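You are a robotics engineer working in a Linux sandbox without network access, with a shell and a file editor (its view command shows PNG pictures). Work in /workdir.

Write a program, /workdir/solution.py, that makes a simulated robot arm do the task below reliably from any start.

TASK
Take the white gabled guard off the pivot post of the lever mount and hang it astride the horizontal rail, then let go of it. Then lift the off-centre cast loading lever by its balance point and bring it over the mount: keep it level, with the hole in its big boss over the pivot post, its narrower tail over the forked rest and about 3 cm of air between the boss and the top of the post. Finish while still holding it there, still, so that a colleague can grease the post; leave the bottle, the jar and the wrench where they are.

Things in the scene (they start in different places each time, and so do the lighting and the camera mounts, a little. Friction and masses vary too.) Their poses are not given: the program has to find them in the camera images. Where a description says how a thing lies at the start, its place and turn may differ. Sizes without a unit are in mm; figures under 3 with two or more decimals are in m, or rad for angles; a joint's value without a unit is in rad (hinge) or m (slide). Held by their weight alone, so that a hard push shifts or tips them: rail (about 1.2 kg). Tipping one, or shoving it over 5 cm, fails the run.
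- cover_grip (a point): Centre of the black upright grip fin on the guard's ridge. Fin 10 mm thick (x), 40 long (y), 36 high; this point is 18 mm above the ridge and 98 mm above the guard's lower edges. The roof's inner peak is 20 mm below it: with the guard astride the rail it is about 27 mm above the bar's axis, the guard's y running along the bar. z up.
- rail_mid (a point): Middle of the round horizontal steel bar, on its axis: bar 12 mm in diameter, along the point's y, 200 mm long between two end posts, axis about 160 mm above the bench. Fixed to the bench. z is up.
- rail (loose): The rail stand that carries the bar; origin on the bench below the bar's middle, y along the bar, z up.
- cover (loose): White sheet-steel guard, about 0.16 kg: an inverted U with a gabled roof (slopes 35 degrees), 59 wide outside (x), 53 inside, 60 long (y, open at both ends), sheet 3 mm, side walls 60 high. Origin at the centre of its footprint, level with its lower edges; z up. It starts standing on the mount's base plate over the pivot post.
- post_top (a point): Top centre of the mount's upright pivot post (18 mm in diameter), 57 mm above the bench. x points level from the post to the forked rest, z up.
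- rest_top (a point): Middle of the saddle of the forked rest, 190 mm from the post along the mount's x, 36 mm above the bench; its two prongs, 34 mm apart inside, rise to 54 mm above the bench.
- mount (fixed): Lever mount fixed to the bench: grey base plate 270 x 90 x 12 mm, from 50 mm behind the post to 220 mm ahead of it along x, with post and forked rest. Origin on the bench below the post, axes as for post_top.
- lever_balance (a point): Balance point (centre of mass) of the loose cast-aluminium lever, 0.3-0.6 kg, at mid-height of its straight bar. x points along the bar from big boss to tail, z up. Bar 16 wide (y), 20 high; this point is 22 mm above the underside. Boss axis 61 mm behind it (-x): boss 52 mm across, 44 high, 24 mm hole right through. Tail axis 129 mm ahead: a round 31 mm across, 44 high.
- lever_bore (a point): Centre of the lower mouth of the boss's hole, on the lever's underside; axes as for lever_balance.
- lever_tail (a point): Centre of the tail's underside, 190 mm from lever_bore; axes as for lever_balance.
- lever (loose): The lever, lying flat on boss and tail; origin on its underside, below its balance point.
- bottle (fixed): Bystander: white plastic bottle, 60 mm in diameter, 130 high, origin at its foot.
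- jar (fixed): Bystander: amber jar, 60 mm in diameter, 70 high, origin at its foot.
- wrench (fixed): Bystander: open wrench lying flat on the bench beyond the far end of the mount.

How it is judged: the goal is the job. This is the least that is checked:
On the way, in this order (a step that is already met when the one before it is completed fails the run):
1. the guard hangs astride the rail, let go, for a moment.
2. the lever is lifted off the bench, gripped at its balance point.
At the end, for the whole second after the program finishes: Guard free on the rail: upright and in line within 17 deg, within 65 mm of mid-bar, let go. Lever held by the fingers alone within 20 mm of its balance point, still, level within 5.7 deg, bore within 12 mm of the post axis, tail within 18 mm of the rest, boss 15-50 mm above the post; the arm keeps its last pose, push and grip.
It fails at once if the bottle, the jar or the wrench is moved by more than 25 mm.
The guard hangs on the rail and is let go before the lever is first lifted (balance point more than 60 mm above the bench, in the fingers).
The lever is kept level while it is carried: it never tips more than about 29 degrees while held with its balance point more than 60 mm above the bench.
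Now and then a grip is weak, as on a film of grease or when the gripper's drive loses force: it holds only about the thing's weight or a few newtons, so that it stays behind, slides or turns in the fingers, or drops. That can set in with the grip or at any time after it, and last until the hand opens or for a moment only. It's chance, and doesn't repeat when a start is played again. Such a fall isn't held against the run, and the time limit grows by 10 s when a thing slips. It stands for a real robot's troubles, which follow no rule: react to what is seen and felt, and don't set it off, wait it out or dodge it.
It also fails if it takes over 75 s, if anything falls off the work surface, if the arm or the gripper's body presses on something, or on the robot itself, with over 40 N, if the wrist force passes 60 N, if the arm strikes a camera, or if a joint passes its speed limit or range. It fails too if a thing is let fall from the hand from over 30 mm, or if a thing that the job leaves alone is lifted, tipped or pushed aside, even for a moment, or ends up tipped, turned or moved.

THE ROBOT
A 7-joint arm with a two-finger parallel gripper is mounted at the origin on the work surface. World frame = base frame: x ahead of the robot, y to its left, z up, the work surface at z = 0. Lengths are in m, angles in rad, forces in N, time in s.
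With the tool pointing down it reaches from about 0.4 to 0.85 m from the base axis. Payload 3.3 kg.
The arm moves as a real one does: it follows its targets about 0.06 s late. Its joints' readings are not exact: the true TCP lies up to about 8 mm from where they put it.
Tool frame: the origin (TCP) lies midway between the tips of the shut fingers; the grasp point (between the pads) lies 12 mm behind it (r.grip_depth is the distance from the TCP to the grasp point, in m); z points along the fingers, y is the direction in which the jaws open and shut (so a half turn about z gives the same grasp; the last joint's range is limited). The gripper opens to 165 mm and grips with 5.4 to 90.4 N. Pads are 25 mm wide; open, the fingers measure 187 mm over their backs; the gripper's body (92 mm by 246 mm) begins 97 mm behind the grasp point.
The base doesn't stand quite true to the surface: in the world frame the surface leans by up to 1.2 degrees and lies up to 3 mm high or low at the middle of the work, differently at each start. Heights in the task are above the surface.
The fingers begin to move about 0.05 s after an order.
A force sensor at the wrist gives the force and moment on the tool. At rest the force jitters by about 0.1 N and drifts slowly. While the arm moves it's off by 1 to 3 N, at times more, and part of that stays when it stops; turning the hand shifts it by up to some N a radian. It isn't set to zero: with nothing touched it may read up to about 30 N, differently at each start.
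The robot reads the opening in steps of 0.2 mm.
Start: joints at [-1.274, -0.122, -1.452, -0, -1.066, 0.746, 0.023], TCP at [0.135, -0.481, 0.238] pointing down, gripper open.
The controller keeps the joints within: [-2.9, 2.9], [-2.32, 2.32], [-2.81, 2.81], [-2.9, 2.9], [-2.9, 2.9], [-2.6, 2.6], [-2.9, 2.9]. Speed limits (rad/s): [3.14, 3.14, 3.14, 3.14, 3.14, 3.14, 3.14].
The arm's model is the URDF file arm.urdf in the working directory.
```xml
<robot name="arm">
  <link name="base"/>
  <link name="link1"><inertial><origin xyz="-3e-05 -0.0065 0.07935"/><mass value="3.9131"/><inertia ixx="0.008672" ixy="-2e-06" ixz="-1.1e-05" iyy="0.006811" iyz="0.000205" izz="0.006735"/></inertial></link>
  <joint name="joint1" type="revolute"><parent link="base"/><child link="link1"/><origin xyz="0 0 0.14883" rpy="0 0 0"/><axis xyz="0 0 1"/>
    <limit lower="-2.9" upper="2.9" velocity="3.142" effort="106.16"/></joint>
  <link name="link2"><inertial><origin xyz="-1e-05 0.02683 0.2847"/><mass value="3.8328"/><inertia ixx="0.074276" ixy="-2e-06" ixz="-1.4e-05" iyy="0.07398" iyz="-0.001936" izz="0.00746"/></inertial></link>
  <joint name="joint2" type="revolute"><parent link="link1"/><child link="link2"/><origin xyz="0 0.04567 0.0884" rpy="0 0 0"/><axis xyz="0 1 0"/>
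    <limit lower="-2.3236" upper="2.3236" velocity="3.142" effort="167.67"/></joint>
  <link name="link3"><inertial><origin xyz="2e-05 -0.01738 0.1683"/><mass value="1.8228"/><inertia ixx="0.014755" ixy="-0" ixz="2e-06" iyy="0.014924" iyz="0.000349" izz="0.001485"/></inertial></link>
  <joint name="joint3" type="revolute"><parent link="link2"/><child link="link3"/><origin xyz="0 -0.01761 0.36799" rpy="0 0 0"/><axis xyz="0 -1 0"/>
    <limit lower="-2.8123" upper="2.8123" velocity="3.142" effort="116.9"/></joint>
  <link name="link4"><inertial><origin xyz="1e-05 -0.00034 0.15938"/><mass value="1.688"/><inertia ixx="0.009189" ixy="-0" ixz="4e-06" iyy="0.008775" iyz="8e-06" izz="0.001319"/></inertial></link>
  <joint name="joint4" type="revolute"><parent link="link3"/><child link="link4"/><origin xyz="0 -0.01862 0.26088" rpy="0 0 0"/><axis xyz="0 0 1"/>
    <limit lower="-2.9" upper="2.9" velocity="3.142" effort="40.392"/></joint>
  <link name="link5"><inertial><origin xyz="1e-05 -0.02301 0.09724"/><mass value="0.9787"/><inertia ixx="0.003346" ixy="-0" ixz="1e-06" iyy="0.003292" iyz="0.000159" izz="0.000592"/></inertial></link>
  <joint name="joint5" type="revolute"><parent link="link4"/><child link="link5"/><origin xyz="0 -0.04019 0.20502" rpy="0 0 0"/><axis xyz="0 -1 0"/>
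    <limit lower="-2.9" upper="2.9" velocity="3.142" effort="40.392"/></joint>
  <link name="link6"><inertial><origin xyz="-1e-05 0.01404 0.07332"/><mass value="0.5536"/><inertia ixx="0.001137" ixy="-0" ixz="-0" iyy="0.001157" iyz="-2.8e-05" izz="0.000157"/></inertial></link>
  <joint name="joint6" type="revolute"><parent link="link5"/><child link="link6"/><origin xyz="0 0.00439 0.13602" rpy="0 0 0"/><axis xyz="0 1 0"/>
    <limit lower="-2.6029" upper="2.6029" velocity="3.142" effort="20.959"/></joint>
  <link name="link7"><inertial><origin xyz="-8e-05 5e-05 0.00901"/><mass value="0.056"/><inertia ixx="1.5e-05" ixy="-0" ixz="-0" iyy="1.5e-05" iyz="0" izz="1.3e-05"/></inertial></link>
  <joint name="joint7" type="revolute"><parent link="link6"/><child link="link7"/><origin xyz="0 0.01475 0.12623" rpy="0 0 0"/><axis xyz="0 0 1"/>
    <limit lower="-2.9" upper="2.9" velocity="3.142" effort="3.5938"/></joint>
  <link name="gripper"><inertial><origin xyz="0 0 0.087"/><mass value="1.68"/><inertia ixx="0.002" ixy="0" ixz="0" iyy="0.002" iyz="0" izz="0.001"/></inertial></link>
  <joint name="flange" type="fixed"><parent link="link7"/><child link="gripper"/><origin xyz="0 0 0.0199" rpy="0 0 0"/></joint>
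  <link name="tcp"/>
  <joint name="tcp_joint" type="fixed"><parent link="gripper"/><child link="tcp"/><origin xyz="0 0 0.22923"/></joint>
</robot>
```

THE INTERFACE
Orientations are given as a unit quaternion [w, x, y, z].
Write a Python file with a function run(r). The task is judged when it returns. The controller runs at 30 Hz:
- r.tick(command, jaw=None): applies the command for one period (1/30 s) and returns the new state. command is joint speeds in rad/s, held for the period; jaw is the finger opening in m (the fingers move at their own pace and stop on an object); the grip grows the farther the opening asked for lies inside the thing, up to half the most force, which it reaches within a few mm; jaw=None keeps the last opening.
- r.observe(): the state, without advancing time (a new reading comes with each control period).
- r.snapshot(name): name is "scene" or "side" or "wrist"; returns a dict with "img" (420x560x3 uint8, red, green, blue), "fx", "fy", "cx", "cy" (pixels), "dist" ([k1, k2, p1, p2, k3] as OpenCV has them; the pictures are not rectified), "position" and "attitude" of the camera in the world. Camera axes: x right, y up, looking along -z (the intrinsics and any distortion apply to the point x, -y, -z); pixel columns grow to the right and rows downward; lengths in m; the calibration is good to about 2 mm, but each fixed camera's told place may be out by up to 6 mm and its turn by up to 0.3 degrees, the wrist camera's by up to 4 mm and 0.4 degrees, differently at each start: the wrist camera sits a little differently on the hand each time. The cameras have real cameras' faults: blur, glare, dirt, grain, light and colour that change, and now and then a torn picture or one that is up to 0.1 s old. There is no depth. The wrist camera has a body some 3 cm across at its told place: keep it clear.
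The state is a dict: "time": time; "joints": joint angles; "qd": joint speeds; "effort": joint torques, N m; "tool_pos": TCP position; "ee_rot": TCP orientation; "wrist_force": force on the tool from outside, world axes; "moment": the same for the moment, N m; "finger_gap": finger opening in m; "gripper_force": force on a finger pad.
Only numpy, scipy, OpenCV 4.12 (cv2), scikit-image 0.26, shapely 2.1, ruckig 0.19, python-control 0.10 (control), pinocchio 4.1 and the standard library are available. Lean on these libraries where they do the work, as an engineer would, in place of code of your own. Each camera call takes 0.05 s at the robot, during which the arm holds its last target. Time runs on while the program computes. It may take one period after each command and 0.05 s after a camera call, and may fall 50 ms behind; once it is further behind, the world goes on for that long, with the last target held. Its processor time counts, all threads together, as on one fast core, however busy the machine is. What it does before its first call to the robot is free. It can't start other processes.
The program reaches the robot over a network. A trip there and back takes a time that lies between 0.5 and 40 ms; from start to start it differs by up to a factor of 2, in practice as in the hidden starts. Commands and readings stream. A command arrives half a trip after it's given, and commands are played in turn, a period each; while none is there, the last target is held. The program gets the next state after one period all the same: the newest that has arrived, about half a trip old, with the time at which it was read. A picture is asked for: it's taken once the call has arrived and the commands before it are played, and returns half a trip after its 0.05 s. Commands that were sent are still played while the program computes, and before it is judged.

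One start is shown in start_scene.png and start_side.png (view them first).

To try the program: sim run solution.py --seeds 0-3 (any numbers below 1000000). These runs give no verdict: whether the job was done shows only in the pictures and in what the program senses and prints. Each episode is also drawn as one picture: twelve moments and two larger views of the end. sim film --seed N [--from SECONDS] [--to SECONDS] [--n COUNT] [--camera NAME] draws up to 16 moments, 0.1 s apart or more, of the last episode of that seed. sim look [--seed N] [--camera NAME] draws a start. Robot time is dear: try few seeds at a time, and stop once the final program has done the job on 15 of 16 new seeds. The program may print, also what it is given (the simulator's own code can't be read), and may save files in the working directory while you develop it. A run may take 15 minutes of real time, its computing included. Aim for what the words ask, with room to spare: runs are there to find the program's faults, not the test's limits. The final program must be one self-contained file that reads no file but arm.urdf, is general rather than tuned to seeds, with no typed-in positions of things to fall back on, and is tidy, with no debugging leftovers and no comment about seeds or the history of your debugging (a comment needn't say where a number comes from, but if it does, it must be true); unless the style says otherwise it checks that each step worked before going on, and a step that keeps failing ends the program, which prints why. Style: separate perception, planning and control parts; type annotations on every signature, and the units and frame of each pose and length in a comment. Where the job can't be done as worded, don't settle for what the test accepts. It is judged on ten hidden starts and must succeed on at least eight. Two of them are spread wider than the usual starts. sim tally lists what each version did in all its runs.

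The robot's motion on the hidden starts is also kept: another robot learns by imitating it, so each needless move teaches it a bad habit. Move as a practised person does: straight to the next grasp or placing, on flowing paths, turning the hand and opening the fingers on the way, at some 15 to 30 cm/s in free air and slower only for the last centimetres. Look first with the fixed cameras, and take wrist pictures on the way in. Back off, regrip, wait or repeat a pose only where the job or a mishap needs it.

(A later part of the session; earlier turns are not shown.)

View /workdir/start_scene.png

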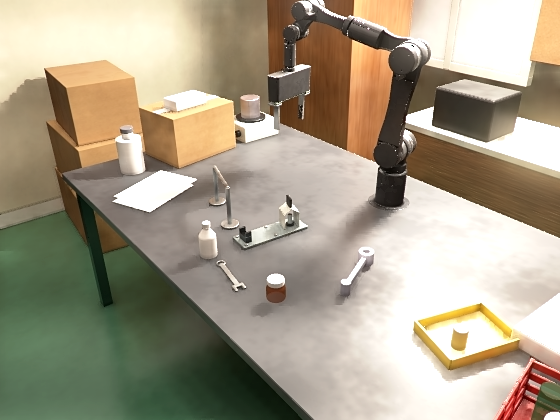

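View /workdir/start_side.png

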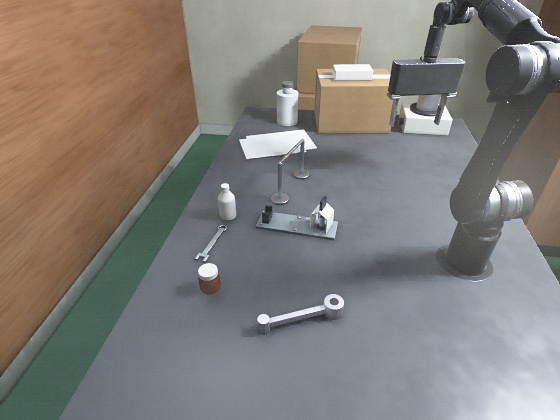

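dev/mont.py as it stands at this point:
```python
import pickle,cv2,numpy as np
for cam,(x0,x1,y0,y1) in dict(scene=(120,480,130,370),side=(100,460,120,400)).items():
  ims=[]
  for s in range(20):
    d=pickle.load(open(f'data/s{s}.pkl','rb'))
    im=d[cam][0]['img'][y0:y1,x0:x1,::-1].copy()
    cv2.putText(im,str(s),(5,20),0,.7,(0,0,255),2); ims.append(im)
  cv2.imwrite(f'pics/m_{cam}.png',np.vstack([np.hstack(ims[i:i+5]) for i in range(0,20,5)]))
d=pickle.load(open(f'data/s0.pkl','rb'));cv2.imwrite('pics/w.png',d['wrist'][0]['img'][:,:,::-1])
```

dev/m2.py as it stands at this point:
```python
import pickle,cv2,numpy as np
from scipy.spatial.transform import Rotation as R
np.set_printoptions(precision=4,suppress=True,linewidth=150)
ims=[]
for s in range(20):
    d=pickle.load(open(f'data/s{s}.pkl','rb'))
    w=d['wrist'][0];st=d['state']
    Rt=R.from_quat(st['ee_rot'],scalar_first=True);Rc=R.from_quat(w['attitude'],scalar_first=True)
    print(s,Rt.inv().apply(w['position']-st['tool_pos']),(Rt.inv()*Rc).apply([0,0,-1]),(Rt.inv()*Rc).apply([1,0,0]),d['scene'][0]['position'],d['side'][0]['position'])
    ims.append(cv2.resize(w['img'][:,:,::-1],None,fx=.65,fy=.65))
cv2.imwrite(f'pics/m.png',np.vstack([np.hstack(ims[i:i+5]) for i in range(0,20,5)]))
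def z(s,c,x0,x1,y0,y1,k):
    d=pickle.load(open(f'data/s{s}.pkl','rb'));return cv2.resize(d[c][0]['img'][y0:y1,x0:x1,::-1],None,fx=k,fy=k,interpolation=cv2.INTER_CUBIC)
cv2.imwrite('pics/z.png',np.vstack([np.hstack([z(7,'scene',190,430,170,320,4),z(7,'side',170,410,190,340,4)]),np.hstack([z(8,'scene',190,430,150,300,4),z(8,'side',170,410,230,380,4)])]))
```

```bash
cd /workdir; cat > dev/p1.py <<'E'
from __future__ import annotations

from dataclasses import dataclass, field
from typing import Any, Callable, Iterable, Sequence

import cv2
import numpy as np
import pinocchio as pin
import ruckig
from scipy.spatial import ConvexHull
from scipy.spatial.transform import Rotation

Array = np.ndarray
cv2.setNumThreads(1)

# ======================================================================================
# Geometry
# ======================================================================================


def pose_at(position: Sequence[float], yaw: float = 0.0) -> Array:
    """Upright 4x4 pose from a position (m) and a turn about z (rad)."""
    c, s = np.cos(yaw), np.sin(yaw)
    return np.array([[c, -s, 0, position[0]], [s, c, 0, position[1]], [0, 0, 1, position[2]], [0, 0, 0, 1.0]])


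def pose_from(position: Sequence[float], quaternion: Sequence[float]) -> Array:
    """4x4 pose from a position (m) and a quaternion [w, x, y, z]."""
    pose = pose_at(position)
    pose[:3, :3] = Rotation.from_quat(quaternion, scalar_first=True).as_matrix()
    return pose


def apply(pose: Array, points: Any) -> Array:
    """Points (m) given in the frame `pose`, expressed in that pose's parent frame."""
    return np.asarray(points) @ pose[:3, :3].T + pose[:3, 3]


def inverse(pose: Array) -> Array:
    """Inverse of a 4x4 pose."""
    return np.linalg.inv(pose)


def yaw_of(pose: Array) -> float:
    """Heading (rad) of a pose's x axis about its parent's z."""
    return float(np.arctan2(pose[1, 0], pose[0, 0]))


def tilt_of(pose: Array) -> float:
    """Angle (rad) between a pose's z axis and its parent's."""
    return float(np.arccos(np.clip(pose[2, 2], -1.0, 1.0)))


def wrap(angle: Any, period: float = 2 * np.pi) -> Any:
    """An angle (rad) brought within half a period of zero."""
    return (angle + period / 2) % period - period / 2


# ======================================================================================
# Perception: edge models of the things
# ======================================================================================

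EDGE_STEP = 0.004  # m between the samples of a model's edge
MAX_FACES = 14  # faces of one convex piece


class Shape:
    """Edges and convex pieces of one thing. Built in mm, kept in m, in the thing's own frame."""

    def __init__(self, period: float = 2 * np.pi) -> None:
        self.period = period  # rad: turn about z after which it looks the same (0: any turn)
        self.points = np.zeros((0, 3))  # samples on sharp edges
        self.tangents = np.zeros((0, 3))
        self.axis_points = np.zeros((0, 3))  # samples on the axes of round parts
        self.axis_tangents = np.zeros((0, 3))
        self.axis_radii = np.zeros(0)
        self.faces = np.zeros((0, MAX_FACES, 4))  # half-spaces of each convex piece

    @staticmethod
    def _along(a: Array, b: Array) -> tuple[Array, Array]:
        length = np.linalg.norm(b - a)
        count = max(1, round(length / EDGE_STEP))
        return a + np.outer((np.arange(count) + 0.5) / count, b - a), np.tile((b - a) / length, (count, 1))

    def _edge(self, points: Array, tangents: Array) -> None:
        self.points = np.vstack([self.points, points])
        self.tangents = np.vstack([self.tangents, tangents])

    def solid(self, corners: Any) -> Shape:
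        """A convex piece that hides what is behind it; shrunk a little so as not to hide its own edges."""
        faces = ConvexHull(np.asarray(corners) / 1000).equations
        faces = faces[np.unique(faces.round(5) + 0.0, axis=0, return_index=True)[1]] + [0, 0, 0, 0.0004]
        self.faces = np.concatenate([self.faces, faces[None, np.arange(MAX_FACES) % len(faces)]])
        return self

    def prism(self, outline: Any, axis: int, low: float, high: float, pieces: Any = None) -> Shape:
        """A polygon drawn out along one axis; `pieces` splits a hollow outline into convex ones (corner numbers)."""
        ends = [np.insert(np.asarray(outline, float), axis, level, axis=1) for level in (low, high)]
        for i in range(len(outline)):
            for a, b in ((ends[0][i - 1], ends[0][i]), (ends[1][i - 1], ends[1][i]), (ends[0][i], ends[1][i])):
                self._edge(*self._along(a / 1000, b / 1000))
        for piece in pieces or [range(len(outline))]:
            self.solid(np.vstack([end[list(piece)] for end in ends]))
        return self

    def box(self, x: tuple[float, float], y: tuple[float, float], z: tuple[float, float]) -> Shape:
        """A block between the given bounds."""
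        return self.prism([(x[0], y[0]), (x[1], y[0]), (x[1], y[1]), (x[0], y[1])], 2, *z)

    def rim(self, x: float, y: float, z: float, radius: float) -> Shape:
        """A level circular edge."""
        angle = np.linspace(0, 2 * np.pi, max(8, round(2 * np.pi * radius / 1000 / EDGE_STEP)), endpoint=False)
        c, s, zero = np.cos(angle), np.sin(angle), 0 * angle
        self._edge((np.c_[c, s, zero] * radius + [x, y, z]) / 1000, np.c_[-s, c, zero])
        return self

    def rod(self, a: Sequence[float], b: Sequence[float], radius: float) -> Shape:
        """A round bar from a to b, seen by its outline alone."""
        points, tangents = self._along(np.divide(a, 1000), np.divide(b, 1000))
        self.axis_points = np.vstack([self.axis_points, points])
        self.axis_tangents = np.vstack([self.axis_tangents, tangents])
        self.axis_radii = np.r_[self.axis_radii, np.full(len(points), radius / 1000)]
        angle = np.arange(MAX_FACES - 2) * 2 * np.pi / (MAX_FACES - 2)
        ring = radius * np.c_[np.cos(angle), np.sin(angle)] @ np.linalg.svd(tangents[:1])[2][1:]
        return self.solid(np.vstack([ring + a, ring + b]))

    def drum(self, x: float, y: float, z: tuple[float, float], radius: float) -> Shape:
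        """An upright cylinder with both its rims."""
        return self.rod((x, y, z[0]), (x, y, z[1]), radius).rim(x, y, z[0], radius).rim(x, y, z[1], radius)

    def hides(self, points: Array, eye: Array) -> Array:
        """Which of the points this shape hides from the eye (all in m, shape's frame)."""
        faces = self.faces.transpose(1, 0, 2).astype(np.float32)
        at_eye = (faces[..., :3] @ eye.astype(np.float32) + faces[..., 3])[..., None]
        at_point = faces[..., :3] @ points.T.astype(np.float32) + faces[..., 3:]
        slope = at_eye - at_point + np.float32(1e-9)
        crossing = -at_point / slope
        enter = np.where(slope < 0, crossing, 0).max(axis=0)
        leave = np.where(slope > 0, crossing, 1).min(axis=0)
        return (np.maximum(enter, 0) < np.minimum(leave, 1)).any(axis=0)

    def seen_edges(self, eye: Array, stride: int = 1) -> tuple[Array, Array]:
        """Edge samples and their directions as seen from the eye (m, shape's frame)."""
        centres, along = self.axis_points[::stride], self.axis_tangents[::stride]
        side = np.cross(along, eye - centres)
        side *= (self.axis_radii[::stride] / np.linalg.norm(side, axis=1))[:, None]
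        points = np.vstack([self.points[::stride], centres + side, centres - side])
        tangents = np.vstack([self.tangents[::stride], along, along])
        seen = ~self.hides(points, eye)
        return points[seen], tangents[seen]


# The things' frames are the task's, but for the lever's, whose origin is its balance point.
GUARD = Shape(np.pi).box((-5, 5), (-20, 20), (80, 116)).prism(
    [(-29.5, 0), (-29.5, 61), (0, 81.5), (29.5, 61), (29.5, 0), (26.5, 0), (26.5, 59.5), (0, 78), (-26.5, 59.5),
     (-26.5, 0)], 1, -30, 30, pieces=[(0, 1, 8, 9), (1, 2, 7, 8), (2, 3, 6, 7), (3, 4, 5, 6)])
MOUNT = Shape().box((-50, 220), (-45, 45), (0, 12)).drum(0, 0, (12, 57), 9).prism(
    [(-25, 12), (-25, 54), (-17, 54), (-17, 36), (17, 36), (17, 54), (25, 54), (25, 12)], 0, 178, 202,
    pieces=[(0, 1, 2, 3), (0, 3, 4, 7), (4, 5, 6, 7)])
RAIL = Shape(np.pi).rod((0, -100, 160), (0, 100, 160), 6)
for _y in (-100, 100):
    RAIL.rod((0, _y, 8), (0, _y, 160), 8).drum(0, _y, (0, 8), 35)
LEVER = (Shape().box((-36, 116), (-8, 8), (-10, 10)).drum(-61, 0, (-22, 22), 26).rim(-61, 0, 22, 12)
         .drum(129, 0, (-22, 22), 15.5))
BOTTLE = Shape(0.0).rod((0, 0, 0), (0, 0, 85), 30).rim(0, 0, 0, 30).drum(0, 0, (115, 130), 14)
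JAR = Shape(0.0).rod((0, 0, 0), (0, 0, 56), 30).rim(0, 0, 0, 30).drum(0, 0, (56, 70), 28)


@dataclass
class Body:
    """A shape at a pose (4x4, m, world frame), with how well the pictures bore it out (0 to 1)."""

    shape: Shape
    pose: Array
    score: float = 0.0


# ======================================================================================
# Perception: pictures, search and fitting
# ======================================================================================


class View:
    """One picture: its camera model and its edge maps."""

    def __init__(self, shot: dict[str, Any], slack: float, blind: Sequence[Array] = ()) -> None:
        self.slack = slack  # px: how far the told camera pose may shift the picture
        self.pose = pose_from(shot["position"], shot["attitude"]) @ np.diag([1.0, -1, -1, 1])  # OpenCV axes, world
        self.eye = self.pose[:3, 3]
        self.focal = np.array([shot["fx"], shot["fy"]])
        self.centre = np.array([shot["cx"], shot["cy"]])
        self.dist = np.asarray(shot["dist"], float)
        self.img = shot["img"]
        grey = cv2.cvtColor(shot["img"].astype(np.float32), cv2.COLOR_RGB2GRAY)
        grey = cv2.GaussianBlur(grey, (0, 0), 0.8)
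        gx, gy = cv2.Scharr(grey, -1, 1, 0, scale=1 / 32), cv2.Scharr(grey, -1, 0, 1, scale=1 / 32)
        self.open = np.zeros(grey.shape, np.uint8)  # 1 where the picture shows the scene
        self.open[3:-3, 3:-3] = 1
        for polygon in blind:
            cv2.fillPoly(self.open, [polygon], 0)
        power = gx * gx + gy * gy
        # The weakest gradient that counts as an edge, from the picture's grain and brightness.
        self.floor = float(2.0 * np.sqrt(np.median(power[::4, ::4])) + 0.02 * np.median(grey[::4, ::4]))
        self.gradient = cv2.merge([gx, gy])
        scale = self.open / (power + np.float32(self.floor**2))
        # Edge direction as a doubled-angle vector, so that light-to-dark and dark-to-light count alike.
        self.direction = cv2.merge([(gx * gx - gy * gy) * scale, 2 * gx * gy * scale])

    def project(self, points: Array) -> Array:
        """Pixels of world points (m)."""
        local = (points - self.eye) @ self.pose[:3, :3]
        depth = np.maximum(local[..., 2], 0.01)
        x, y = np.clip(local[..., 0] / depth, -1.2, 1.2), np.clip(local[..., 1] / depth, -1.2, 1.2)
        k1, k2, p1, p2, k3 = self.dist
        r2 = x * x + y * y
        radial = 1 + r2 * (k1 + r2 * (k2 + r2 * k3))
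        u = x * radial + 2 * p1 * x * y + p2 * (r2 + 2 * x * x)
        v = y * radial + 2 * p2 * x * y + p1 * (r2 + 2 * y * y)
        return np.stack([u, v], axis=-1) * self.focal + self.centre

    def edge_pixels(self, points: Array, tangents: Array) -> tuple[Array, Array]:
        """Pixels and unit image normals of edge samples (m, world frame)."""
        pixels = self.project(points)
        along = self.project(points + 0.001 * tangents) - pixels
        along /= np.linalg.norm(along, axis=-1, keepdims=True) + 1e-9
        return pixels, along[..., ::-1] * [1, -1]

    def edges_of(self, body: Body, others: Iterable[Body], stride: int = 1) -> tuple[Array, Array]:
        """The body's edge samples (m, its own frame) that this picture can show."""
        points, tangents = body.shape.seen_edges(apply(inverse(body.pose), self.eye), stride)
        world = apply(body.pose, points)
        seen = sample(self.open, self.project(world)[None])[0] > 0
        for other in others:
            into = inverse(other.pose)
            seen &= ~other.shape.hides(apply(into, world), apply(into, self.eye))
        return points[seen], tangents[seen]


def sample(image: Array, pixels: Array) -> Array:
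    """Image values at a 2-D array of pixel positions; zero outside."""
    if pixels.size == 0:
        return np.zeros(pixels.shape[:2] + image.shape[2:], image.dtype)
    return cv2.remap(image, pixels.astype(np.float32), None, cv2.INTER_LINEAR)


def doubled(normals: Array) -> Array:
    """Doubled-angle vectors of unit normals."""
    return np.stack([normals[..., 0] ** 2 - normals[..., 1] ** 2, 2 * normals[..., 0] * normals[..., 1]], axis=-1)


class BenchSearch:
    """Scores a shape at every place and heading on the bench within the arm's reach."""

    CELL = 0.006  # m
    LEVEL = 0.004  # m: step of the heights at which edges are looked up
    PAD = 40  # cells beyond the searched area that a shape may reach into
    HEADINGS = 12  # directions of level edges

    def __init__(self, views: Sequence[View]) -> None:
        self.views = views
        self.xs = np.arange(0.25, 0.95, self.CELL)  # m, world frame
        self.ys = np.arange(-0.6, 0.6, self.CELL)
        reach = np.hypot(*np.meshgrid(self.xs, self.ys, indexing="ij"))
        self.area = (reach > 0.28) & (reach < 1.0)
        self.maps: dict[tuple[int, int, int], Array] = {}
        self.levels: dict[tuple[int, int], tuple[Array, Array]] = {}
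        self.soft = [cv2.GaussianBlur(view.direction, (0, 0), 0.7) for view in views]

    def _map(self, camera: int, level: int, heading: int) -> Array:
        """Evidence over the bench for an edge at one height and heading (heading -1: upright)."""
        if (camera, level) not in self.levels:
            # Projection is smooth, so it is worked out on every fourth cell and enlarged.
            size = np.array([len(self.xs), len(self.ys)]) + 2 * self.PAD
            ticks = [(np.arange((n + 3) // 4) * 4 + 1.5 - self.PAD) * self.CELL for n in size]
            grid = np.stack(np.meshgrid(self.xs[0] + ticks[0], self.ys[0] + ticks[1], [level * self.LEVEL],
                                        indexing="ij"), axis=-1)[:, :, 0]
            pixels = self.views[camera].project(grid)
            steps = np.stack([self.views[camera].project(grid + 0.001 * e) - pixels for e in np.eye(3)], axis=-1)
            found = sample(self.soft[camera], cv2.resize(pixels.astype(np.float32), None, fx=4, fy=4))
            self.levels[camera, level] = found, steps
        if (camera, level, heading) not in self.maps:
            found, steps = self.levels[camera, level]
            angle = heading * np.pi / self.HEADINGS
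            along = steps[..., 2] if heading < 0 else steps[..., 0] * np.cos(angle) + steps[..., 1] * np.sin(angle)
            wanted = -doubled(along) / ((along**2).sum(axis=-1, keepdims=True) + 1e-12)
            both = found * cv2.resize(wanted.astype(np.float32), None, fx=4, fy=4)
            self.maps[camera, level, heading] = ((both[..., 0] + both[..., 1]) * 100).astype(np.int16)
        return self.maps[camera, level, heading]

    def candidates(self, shape: Shape, base: Array, count: int, turns: int = 60) -> list[Array]:
        """The best distinct poses (m, world frame) of a shape that lies as the pose `base` does above the origin."""
        yaws = np.arange(0, shape.period + 1e-6, 2 * np.pi / turns)[: max(1, round(turns * shape.period / (2 * np.pi)))]
        middle = np.array([self.xs.mean(), self.ys.mean(), 0.0])
        nx, ny = self.area.shape
        scores = np.zeros((len(yaws), nx, ny), np.float32)
        for k, yaw in enumerate(yaws):
            pose = pose_at((0, 0, 0), yaw) @ base
            for camera, view in enumerate(self.views):
                points, tangents = shape.seen_edges(apply(inverse(pose), view.eye - middle), 3)
                points, tangents = apply(pose, points), tangents @ pose[:3, :3].T
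                heading = np.round(np.arctan2(tangents[:, 1], tangents[:, 0]) * self.HEADINGS / np.pi) % self.HEADINGS
                heading[np.abs(tangents[:, 2]) > 0.9] = -1
                rows = np.c_[points[:, :2] / self.CELL + self.PAD, points[:, 2] / self.LEVEL, heading]
                rows = rows[np.abs(np.abs(tangents[:, 2]) - 0.6) > 0.3].round().astype(int).tolist()
                total = np.zeros((nx, ny), np.int16)
                for i, j, level, way in rows:
                    total += self._map(camera, level, way)[i:i + nx, j:j + ny]
                # The cameras' told poses disagree by a cell or two.
                scores[k] += cv2.dilate(total, np.ones((3, 3), np.uint8)) / np.float32(len(rows))
        scores *= self.area
        poses = []
        for _ in range(count):
            k, i, j = np.unravel_index(scores.argmax(), scores.shape)
            poses.append(pose_at((self.xs[i], self.ys[j], 0), yaws[k]) @ base)
            alike = np.abs(wrap(yaws - yaws[k], shape.period or 1.0)) < 0.3
            scores[alike, max(i - 4, 0):i + 5, max(j - 4, 0):j + 5] = 0
        return poses


def fit(body: Body, views: Sequence[View], spread: Sequence[float], others: Sequence[Body] = (),
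        reach: int = 3) -> Body:
    """Pull a body onto the edges in the pictures.

    `spread` is how uncertain its pose is: shifts (m) along and turns (rad) about its own axes.
    `reach` is how far (px) from its present outline to look for it.
    """
    start = body.pose
    prior = 1 / np.r_[spread, np.repeat([view.slack for view in views], 2)] ** 2
    edges = [view.edges_of(body, others) for view in views]
    state = np.zeros(len(prior))  # pose change, then each picture's shift (px)
    pose = start
    span = np.arange(-5.0, 5.01, 0.5)  # px along an edge's normal
    support: list[Array] = []
    for width in (0.0, 2.5, 2.0, 1.5, 1.2, 1.0, 1.0):
        hessian, pull, support = np.diag(prior), -prior * state, []
        for n, (view, (points, tangents)) in enumerate(zip(views, edges)):
            if len(points) < 8:
                continue
            world = apply(pose, points)
            pixels, normals = view.edge_pixels(world, tangents @ pose[:3, :3].T)
            pixels += state[6 + 2 * n:8 + 2 * n]
            if width == 0:
                miss, weight = normals @ best_shift(view, pixels, normals, reach), np.ones(len(points))
            else:
                miss, strength = nearest_edges(view, pixels, normals, span, width)
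                weight = strength / (1 + (miss / width) ** 2) ** 2
                support.append(strength * np.exp(-0.5 * (miss / 1.2) ** 2))
            # Rate at which each sample crosses its edge (px) as the body shifts and turns.
            local = (world - view.eye) @ view.pose[:3, :3]
            across = normals * view.focal / local[:, 2:]
            rate = np.c_[across, -(across * local[:, :2]).sum(axis=1) / local[:, 2]] @ view.pose[:3, :3].T
            jacobian = np.zeros((len(points), len(prior)))
            jacobian[:, :3] = rate @ start[:3, :3]
            jacobian[:, 3:6] = np.cross(world - pose[:3, 3], rate) @ start[:3, :3]
            jacobian[:, 6 + 2 * n:8 + 2 * n] = normals
            weighted = jacobian.T * (weight * 0.5)
            hessian += weighted @ jacobian
            pull += weighted @ miss
        state += np.linalg.solve(hessian, pull)
        change = pose_at(state[:3])
        change[:3, :3] = cv2.Rodrigues(state[3:6])[0]
        pose = start @ change
    found = np.concatenate(support) if support else np.zeros(0)
    return Body(body.shape, pose, float(found.sum() / max(len(found), 40)))


def best_shift(view: View, pixels: Array, normals: Array, reach: int) -> Array:
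    """The shift (px) within reach that lays an outline best on the picture's edges."""
    ticks = np.arange(-reach, reach + 0.1, 1.0 if reach < 8 else 1.5)
    shifts = np.stack(np.meshgrid(ticks, ticks), axis=-1).reshape(-1, 2).astype(np.float32)
    stride = max(1, len(pixels) // 100)
    found = sample(view.direction, shifts[:, None] + pixels[::stride].astype(np.float32))
    return shifts[(found.reshape(len(shifts), -1) @ doubled(normals[::stride]).ravel().astype(np.float32)).argmax()]


def nearest_edges(view: View, pixels: Array, normals: Array, span: Array, width: float) -> tuple[Array, Array]:
    """For each sample, the offset (px) along its normal to the likeliest edge, and that edge's strength (0 to 1)."""
    gradient = sample(view.gradient, pixels[:, None] + span[:, None] * normals[:, None])
    across = np.abs(gradient[..., 0] * normals[:, :1] + gradient[..., 1] * normals[:, 1:])
    before, here, after = across[:, :-2], across[:, 1:-1], across[:, 2:]
    strength = (here**2 / ((gradient[:, 1:-1] ** 2).sum(axis=-1) + view.floor**2)) ** 2
    strength *= (here >= before) & (here > after)
    best = np.arange(len(pixels)), (strength * here**0.3 * np.exp(-0.5 * (span[1:-1] / width) ** 2)).argmax(axis=1)
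    bend = np.minimum(before[best] - 2 * here[best] + after[best], -1e-6)
    fraction = np.clip(0.5 * (before[best] - after[best]) / bend, -0.5, 0.5)
    return span[1:-1][best[1]] + fraction * (span[1] - span[0]), strength[best]
E
cat > dev/viz.py <<'E'
import cv2,numpy as np
def draw(P,view,bodies,k=3,crop=None,occ=(),gain=True):
    im=view.img[:,:,::-1].astype(np.float32)
    if gain: im=im*min(3,120/np.median(im))
    im=cv2.resize(np.clip(im,0,255).astype(np.uint8),None,fx=k,fy=k,interpolation=cv2.INTER_CUBIC)
    cols=[(0,0,255),(0,255,0),(255,0,0),(0,255,255),(255,0,255),(255,255,0),(0,128,255)]
    for b,c in zip(bodies,cols):
        p,t=view.edges_of(b,[o for o in list(bodies)+list(occ) if o is not b])
        for u in view.project(P.apply(b.pose,p)):
            cv2.circle(im,tuple(np.round((u+.5)*k-.5).astype(int)),1 if k>2 else 0,c,-1)
    if crop: x0,x1,y0,y1=crop; im=im[int(y0*k):int(y1*k),int(x0*k):int(x1*k)]
    return im
E
cat > dev/t1.py <<'E'
import sys,pickle,time;sys.path.insert(0,'dev')
import p1 as P,viz,numpy as np,cv2
np.set_printoptions(precision=3,suppress=True,linewidth=170)
ims=[]
for s in range(20):
    d=pickle.load(open(f'data/s{s}.pkl','rb'))
    t=time.process_time()
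    V=[P.View(d[c][0],1.5) for c in('scene','side')]
    S=P.BenchSearch(V);B=[];o=f'{s:2d}'
    for n,sh,z in(('mount',P.MOUNT,0),('guard',P.GUARD,.012),('rail',P.RAIL,0),('lever',P.LEVER,.022),('bottle',P.BOTTLE,0),('jar',P.JAR,0)):
        t1=time.process_time()
        c=S.candidates(sh,P.pose_at((0,0,z)),4);t2=time.process_time()
        f=[P.fit(P.Body(sh,p),V,[.02,.02,.004,.01,.01,.1],B) for p in c]
        b=max(f,key=lambda b:b.score);B.append(b)
        o+=f'\n   {n:6s} {b.pose[:3,3]} {np.degrees(P.yaw_of(b.pose)):5.0f} {np.array([x.score for x in f])} {t2-t1:.2f} {time.process_time()-t2:.2f}'
    print(o,time.process_time()-t)
    ims.append(viz.draw(P,V[1],B,2,(150,400,125,400)))
    pickle.dump([b.pose for b in B],open(f'data/b{s}.pkl','wb'))
cv2.imwrite(f'pics/m.png',np.vstack([np.hstack(ims[i:i+5]) for i in range(0,20,5)]))
E
OMP_NUM_THREADS=1 python3 dev/t1.py
```

View /workdir/pics/m.png

```text
 0
   mount  [ 0.463 -0.057  0.001]   -15 [0.579 0.479 0.29  0.478] 0.17 0.03
   guard  [ 0.466 -0.056  0.014]    -5 [0.612 0.363 0.331 0.348] 0.09 0.03
   rail   [ 0.53  -0.351  0.001]   157 [0.506 0.507 0.319 0.288] 0.11 0.03
   lever  [0.492 0.258 0.023]   124 [0.632 0.399 0.356 0.299] 0.08 0.03
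   bottle [ 0.722 -0.17  -0.   ]    -0 [0.612 0.291 0.607 0.308] 0.00 0.02
   jar    [ 0.722 -0.167  0.001]     0 [0.646 0.757 0.218 0.372] 0.00 0.02 0.6297751279999999
 1
   mount  [ 0.485  0.122 -0.005]    16 [0.557 0.407 0.293 0.406] 0.13 0.04
   guard  [0.484 0.132 0.01 ]     8 [0.682 0.41  0.399 0.316] 0.06 0.03
   rail   [ 0.434  0.341 -0.003]     1 [0.625 0.399 0.332 0.33 ] 0.12 0.04
   lever  [ 0.534 -0.261  0.02 ]  -160 [0.556 0.405 0.402 0.356] 0.08 0.03
   bottle [ 0.75  -0.165 -0.003]    -0 [0.623 0.39  0.616 0.248] 0.00 0.02
   jar    [ 0.776  0.167 -0.005]    -0 [0.68  0.636 0.586 0.303] 0.01 0.02 0.6011851669999999
 2
   mount  [ 0.484 -0.023 -0.002]   -13 [0.579 0.478 0.298 0.402] 0.14 0.04
   guard  [ 0.486 -0.025  0.011]   145 [0.598 0.324 0.353 0.289] 0.06 0.03
   rail   [ 0.492 -0.335 -0.005]   164 [0.547 0.541 0.537 0.411] 0.11 0.04
   lever  [0.36  0.355 0.021]     2 [0.713 0.444 0.39  0.348] 0.08 0.03
   bottle [ 0.789 -0.138 -0.001]     0 [0.656 0.442 0.649 0.316] 0.00 0.02
   jar    [ 0.747  0.171 -0.001]     0 [0.744 0.661 0.73  0.568] 0.00 0.02 0.585457728
 3
   mount  [ 0.466 -0.062 -0.001]     1 [0.575 0.476 0.438 0.304] 0.16 0.04
   guard  [ 0.462 -0.07   0.01 ]   166 [0.604 0.33  0.342 0.307] 0.07 0.03
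   rail   [ 0.475 -0.368 -0.002]     1 [0.563 0.516 0.483 0.564] 0.10 0.03
   lever  [0.607 0.185 0.02 ]   134 [0.662 0.431 0.399 0.349] 0.07 0.03
   bottle [ 0.757 -0.179 -0.002]     0 [0.625 0.374 0.622 0.265] 0.00 0.02
   jar    [ 0.736  0.181 -0.001]     0 [0.694 0.574 0.245 0.37 ] 0.01 0.02 0.589642257
 4
   mount  [ 0.472 -0.066  0.001]   -13 [0.574 0.3   0.46  0.284] 0.13 0.03
   guard  [ 0.471 -0.071  0.013]   151 [0.564 0.328 0.343 0.336] 0.07 0.03
   rail   [0.576 0.182 0.002]    -1 [0.646 0.57  0.375 0.368] 0.09 0.04
   lever  [ 0.483 -0.324  0.022]  -115 [0.573 0.392 0.442 0.339] 0.07 0.03
   bottle [ 0.749 -0.2   -0.001]    -0 [0.592 0.3   0.589 0.257] 0.00 0.02
   jar    [ 0.76   0.202 -0.001]    -0 [0.649 0.583 0.127 0.272] 0.00 0.02 0.552108869
 5
   mount  [ 0.43   0.093 -0.   ]    -7 [0.512 0.397 0.276 0.349] 0.13 0.04
   guard  [0.425 0.089 0.012]   151 [0.524 0.365 0.328 0.321] 0.08 0.03
   rail   [ 0.397 -0.222 -0.003]   168 [0.499 0.427 0.497 0.49 ] 0.10 0.03
   lever  [0.53  0.284 0.022]   -56 [0.582 0.376 0.35  0.327] 0.08 0.03
   bottle [ 0.787 -0.207 -0.003]    -0 [0.61  0.378 0.469 0.614] 0.00 0.02
   jar    [ 0.77   0.182 -0.001]     0 [0.663 0.557 0.517 0.421] 0.00 0.02 0.5674385229999999
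 6
   mount  [0.469 0.102 0.001]    -3 [0.582 0.487 0.582 0.433] 0.13 0.03
   guard  [0.472 0.096 0.011]   169 [0.641 0.351 0.411 0.294] 0.07 0.03
   rail   [ 0.538 -0.304  0.   ]    17 [0.665 0.662 0.408 0.398] 0.09 0.04
   lever  [0.44  0.339 0.023]     1 [0.651 0.397 0.395 0.31 ] 0.07 0.03
   bottle [ 0.774 -0.198 -0.   ]    -0 [0.435 0.469 0.197 0.254] 0.00 0.02
   jar    [ 0.776  0.158 -0.003]     0 [0.698 0.652 0.696 0.392] 0.00 0.02 0.5545735019999998
 7
   mount  [0.493 0.091 0.002]    -9 [0.547 0.289 0.431 0.551] 0.13 0.04
   guard  [0.492 0.09  0.014]     8 [0.675 0.331 0.349 0.4  ] 0.07 0.03
   rail   [0.476 0.309 0.002]   170 [0.739 0.392 0.353 0.377] 0.10 0.04
   lever  [ 0.52  -0.309  0.022]   137 [0.585 0.452 0.586 0.384] 0.09 0.03
   bottle [ 0.76  -0.154  0.001]    -0 [0.604 0.438 0.235 0.287] 0.00 0.02
   jar    [0.731 0.16  0.002]     0 [0.713 0.502 0.511 0.294] 0.00 0.02 0.5863471030000005
 8
   mount  [0.436 0.084 0.   ]     9 [0.618 0.302 0.619 0.492] 0.14 0.04
   guard  [0.439 0.078 0.011]     2 [0.647 0.346 0.306 0.61 ] 0.07 0.03
   rail   [ 0.44 -0.38 -0.  ]   169 [0.653 0.653 0.657 0.367] 0.09 0.04
   lever  [0.463 0.369 0.02 ]   -67 [0.751 0.461 0.379 0.402] 0.08 0.03
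   bottle [ 0.759 -0.18  -0.002]    -0 [0.588 0.376 0.227 0.263] 0.00 0.02
   jar    [ 0.743  0.158 -0.004]     0 [0.711 0.584 0.413 0.27 ] 0.00 0.02 0.5689337639999996
 9
   mount  [ 0.447  0.018 -0.003]    11 [0.521 0.521 0.299 0.434] 0.14 0.03
   guard  [0.449 0.03  0.011]    26 [0.338 0.615 0.335 0.321] 0.06 0.03
   rail   [ 0.507 -0.219 -0.002]   161 [0.512 0.32  0.372 0.286] 0.09 0.03
   lever  [0.508 0.271 0.018]  -110 [0.633 0.374 0.244 0.246] 0.07 0.03
   bottle [ 0.76  -0.156 -0.002]    -0 [0.604 0.463 0.562 0.36 ] 0.00 0.02
   jar    [ 0.759 -0.159 -0.   ]     0 [0.711 0.743 0.413 0.383] 0.00 0.02 0.5359433640000004
10
   mount  [ 0.45   0.02  -0.001]   -10 [0.59  0.325 0.502 0.579] 0.13 0.04
   guard  [0.45  0.016 0.011]     5 [0.652 0.341 0.353 0.358] 0.06 0.03
   rail   [0.468 0.303 0.   ]   173 [0.698 0.675 0.391 0.437] 0.08 0.03
   lever  [ 0.596 -0.267  0.019]  -105 [0.621 0.404 0.281 0.278] 0.07 0.03
   bottle [ 0.733 -0.163 -0.003]    -0 [0.6   0.294 0.3   0.308] 0.00 0.02
   jar    [ 0.782  0.19  -0.003]     0 [0.662 0.586 0.519 0.661] 0.01 0.02 0.5178136469999997
11
   mount  [ 0.425 -0.081  0.   ]   -15 [0.6   0.489 0.284 0.429] 0.12 0.03
   guard  [ 0.422 -0.08   0.012]   149 [0.64  0.36  0.348 0.313] 0.06 0.03
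   rail   [ 0.52   0.391 -0.002]     1 [0.684 0.468 0.491 0.39 ] 0.08 0.03
   lever  [ 0.406 -0.343  0.022]   -53 [0.505 0.387 0.329 0.302] 0.08 0.03
   bottle [ 0.717 -0.2   -0.001]     0 [0.634 0.389 0.632 0.354] 0.00 0.02
   jar    [ 0.786  0.166 -0.001]     0 [0.719 0.59  0.717 0.292] 0.00 0.02 0.5220584629999996
12
   mount  [ 0.508 -0.08  -0.   ]   -10 [0.541 0.429 0.289 0.395] 0.13 0.03
   guard  [ 0.507 -0.085  0.012]   150 [0.673 0.422 0.395 0.666] 0.06 0.03
   rail   [ 0.573  0.318 -0.005]     2 [0.627 0.574 0.316 0.3  ] 0.08 0.04
   lever  [ 0.443 -0.41   0.022]    90 [0.588 0.47  0.457 0.586] 0.07 0.03
   bottle [ 0.792 -0.207  0.001]    -0 [0.698 0.403 0.694 0.384] 0.00 0.02
   jar    [ 0.785  0.21  -0.001]     0 [0.701 0.696 0.695 0.478] 0.00 0.02 0.5269025210000002
13
   mount  [ 0.46   0.081 -0.   ]    -7 [0.583 0.467 0.297 0.583] 0.14 0.03
   guard  [0.456 0.081 0.011]   150 [0.339 0.613 0.284 0.372] 0.06 0.03
   rail   [0.429 0.341 0.001]    14 [0.664 0.379 0.412 0.34 ] 0.09 0.04
   lever  [ 0.56  -0.288  0.02 ]   155 [0.558 0.458 0.378 0.36 ] 0.08 0.03
   bottle [ 0.712 -0.154 -0.002]    -0 [0.678 0.421 0.673 0.192] 0.00 0.02
   jar    [ 0.712 -0.152  0.   ]     0 [0.747 0.838 0.482 0.61 ] 0.00 0.02 0.5462532310000006
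14
   mount  [ 0.437  0.054 -0.003]    11 [0.499 0.287 0.415 0.353] 0.14 0.04
   guard  [0.438 0.057 0.01 ]    19 [0.351 0.556 0.296 0.326] 0.06 0.03
   rail   [ 0.528  0.339 -0.003]   160 [0.659 0.335 0.349 0.381] 0.10 0.03
   lever  [ 0.614 -0.193  0.02 ]  -103 [0.578 0.365 0.321 0.579] 0.07 0.03
   bottle [ 0.733 -0.183 -0.001]     0 [0.564 0.344 0.395 0.226] 0.00 0.02
   jar    [ 0.733 -0.182  0.001]     0 [0.658 0.828 0.361 0.268] 0.00 0.02 0.5476072219999999
15
   mount  [ 0.442  0.122 -0.004]   -14 [0.576 0.496 0.291 0.45 ] 0.14 0.03
   guard  [0.442 0.12  0.01 ]   159 [0.382 0.605 0.351 0.372] 0.06 0.03
   rail   [ 0.544  0.299 -0.003]    16 [0.652 0.437 0.341 0.338] 0.10 0.04
   lever  [ 0.572 -0.264  0.018]  -153 [0.551 0.418 0.296 0.22 ] 0.07 0.03
   bottle [ 0.769 -0.134 -0.004]    -0 [0.668 0.496 0.497 0.299] 0.00 0.02
   jar    [ 0.741  0.197 -0.003]    -0 [0.745 0.679 0.585 0.295] 0.00 0.02 0.544784108
16
   mount  [ 0.497 -0.13  -0.   ]    -2 [0.51  0.443 0.379 0.384] 0.14 0.03
   guard  [ 0.498 -0.118  0.014]     9 [0.601 0.369 0.357 0.344] 0.06 0.03
   rail   [ 0.504  0.312 -0.001]    10 [0.632 0.373 0.508 0.311] 0.10 0.03
   lever  [ 0.49  -0.369  0.023]  -170 [0.482 0.401 0.4   0.439] 0.07 0.03
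   bottle [ 0.78  -0.211 -0.   ]    -0 [0.63  0.623 0.326 0.455] 0.00 0.02
   jar    [ 0.772  0.186 -0.002]    -0 [0.66  0.651 0.472 0.327] 0.00 0.02 0.5454355370000012
17
   mount  [ 0.479 -0.078 -0.   ]    -4 [0.592 0.508 0.533 0.435] 0.13 0.03
   guard  [ 0.475 -0.085  0.011]     3 [0.576 0.326 0.229 0.292] 0.06 0.03
   rail   [ 0.415  0.351 -0.001]     5 [0.631 0.355 0.407 0.363] 0.09 0.03
   lever  [ 0.443 -0.234  0.021]    -6 [0.541 0.416 0.329 0.358] 0.07 0.03
   bottle [ 0.739 -0.231 -0.002]    -0 [0.547 0.346 0.117 0.213] 0.00 0.02
   jar    [ 0.751  0.19  -0.001]     0 [0.684 0.579 0.388 0.056] 0.01 0.02 0.5304658470000003
18
   mount  [ 0.425  0.075 -0.001]   -14 [0.539 0.28  0.428 0.36 ] 0.13 0.03
   guard  [0.428 0.074 0.011]   170 [0.605 0.325 0.336 0.337] 0.07 0.03
   rail   [ 0.42   0.376 -0.004]    11 [0.699 0.448 0.359 0.379] 0.09 0.03
   lever  [ 0.545 -0.312  0.02 ]    45 [0.544 0.403 0.297 0.358] 0.07 0.03
   bottle [ 0.752 -0.141 -0.001]     0 [0.639 0.429 0.263 0.285] 0.00 0.02
   jar    [ 0.761  0.186 -0.001]     0 [0.701 0.555 0.574 0.289] 0.00 0.02 0.5398093589999995
19
   mount  [0.497 0.024 0.002]   -14 [0.595 0.506 0.597 0.286] 0.13 0.03
   guard  [0.495 0.022 0.013]   168 [0.617 0.357 0.61  0.389] 0.07 0.03
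   rail   [0.551 0.313 0.002]    -3 [0.756 0.404 0.714 0.405] 0.09 0.03
   lever  [ 0.613 -0.276  0.022]  -125 [0.57  0.432 0.568 0.35 ] 0.07 0.03
   bottle [ 0.716 -0.154  0.   ]     0 [0.675 0.405 0.66  0.172] 0.00 0.02
   jar    [0.744 0.146 0.003]     0 [0.723 0.703 0.306 0.724] 0.00 0.02 0.5422663339999989
```

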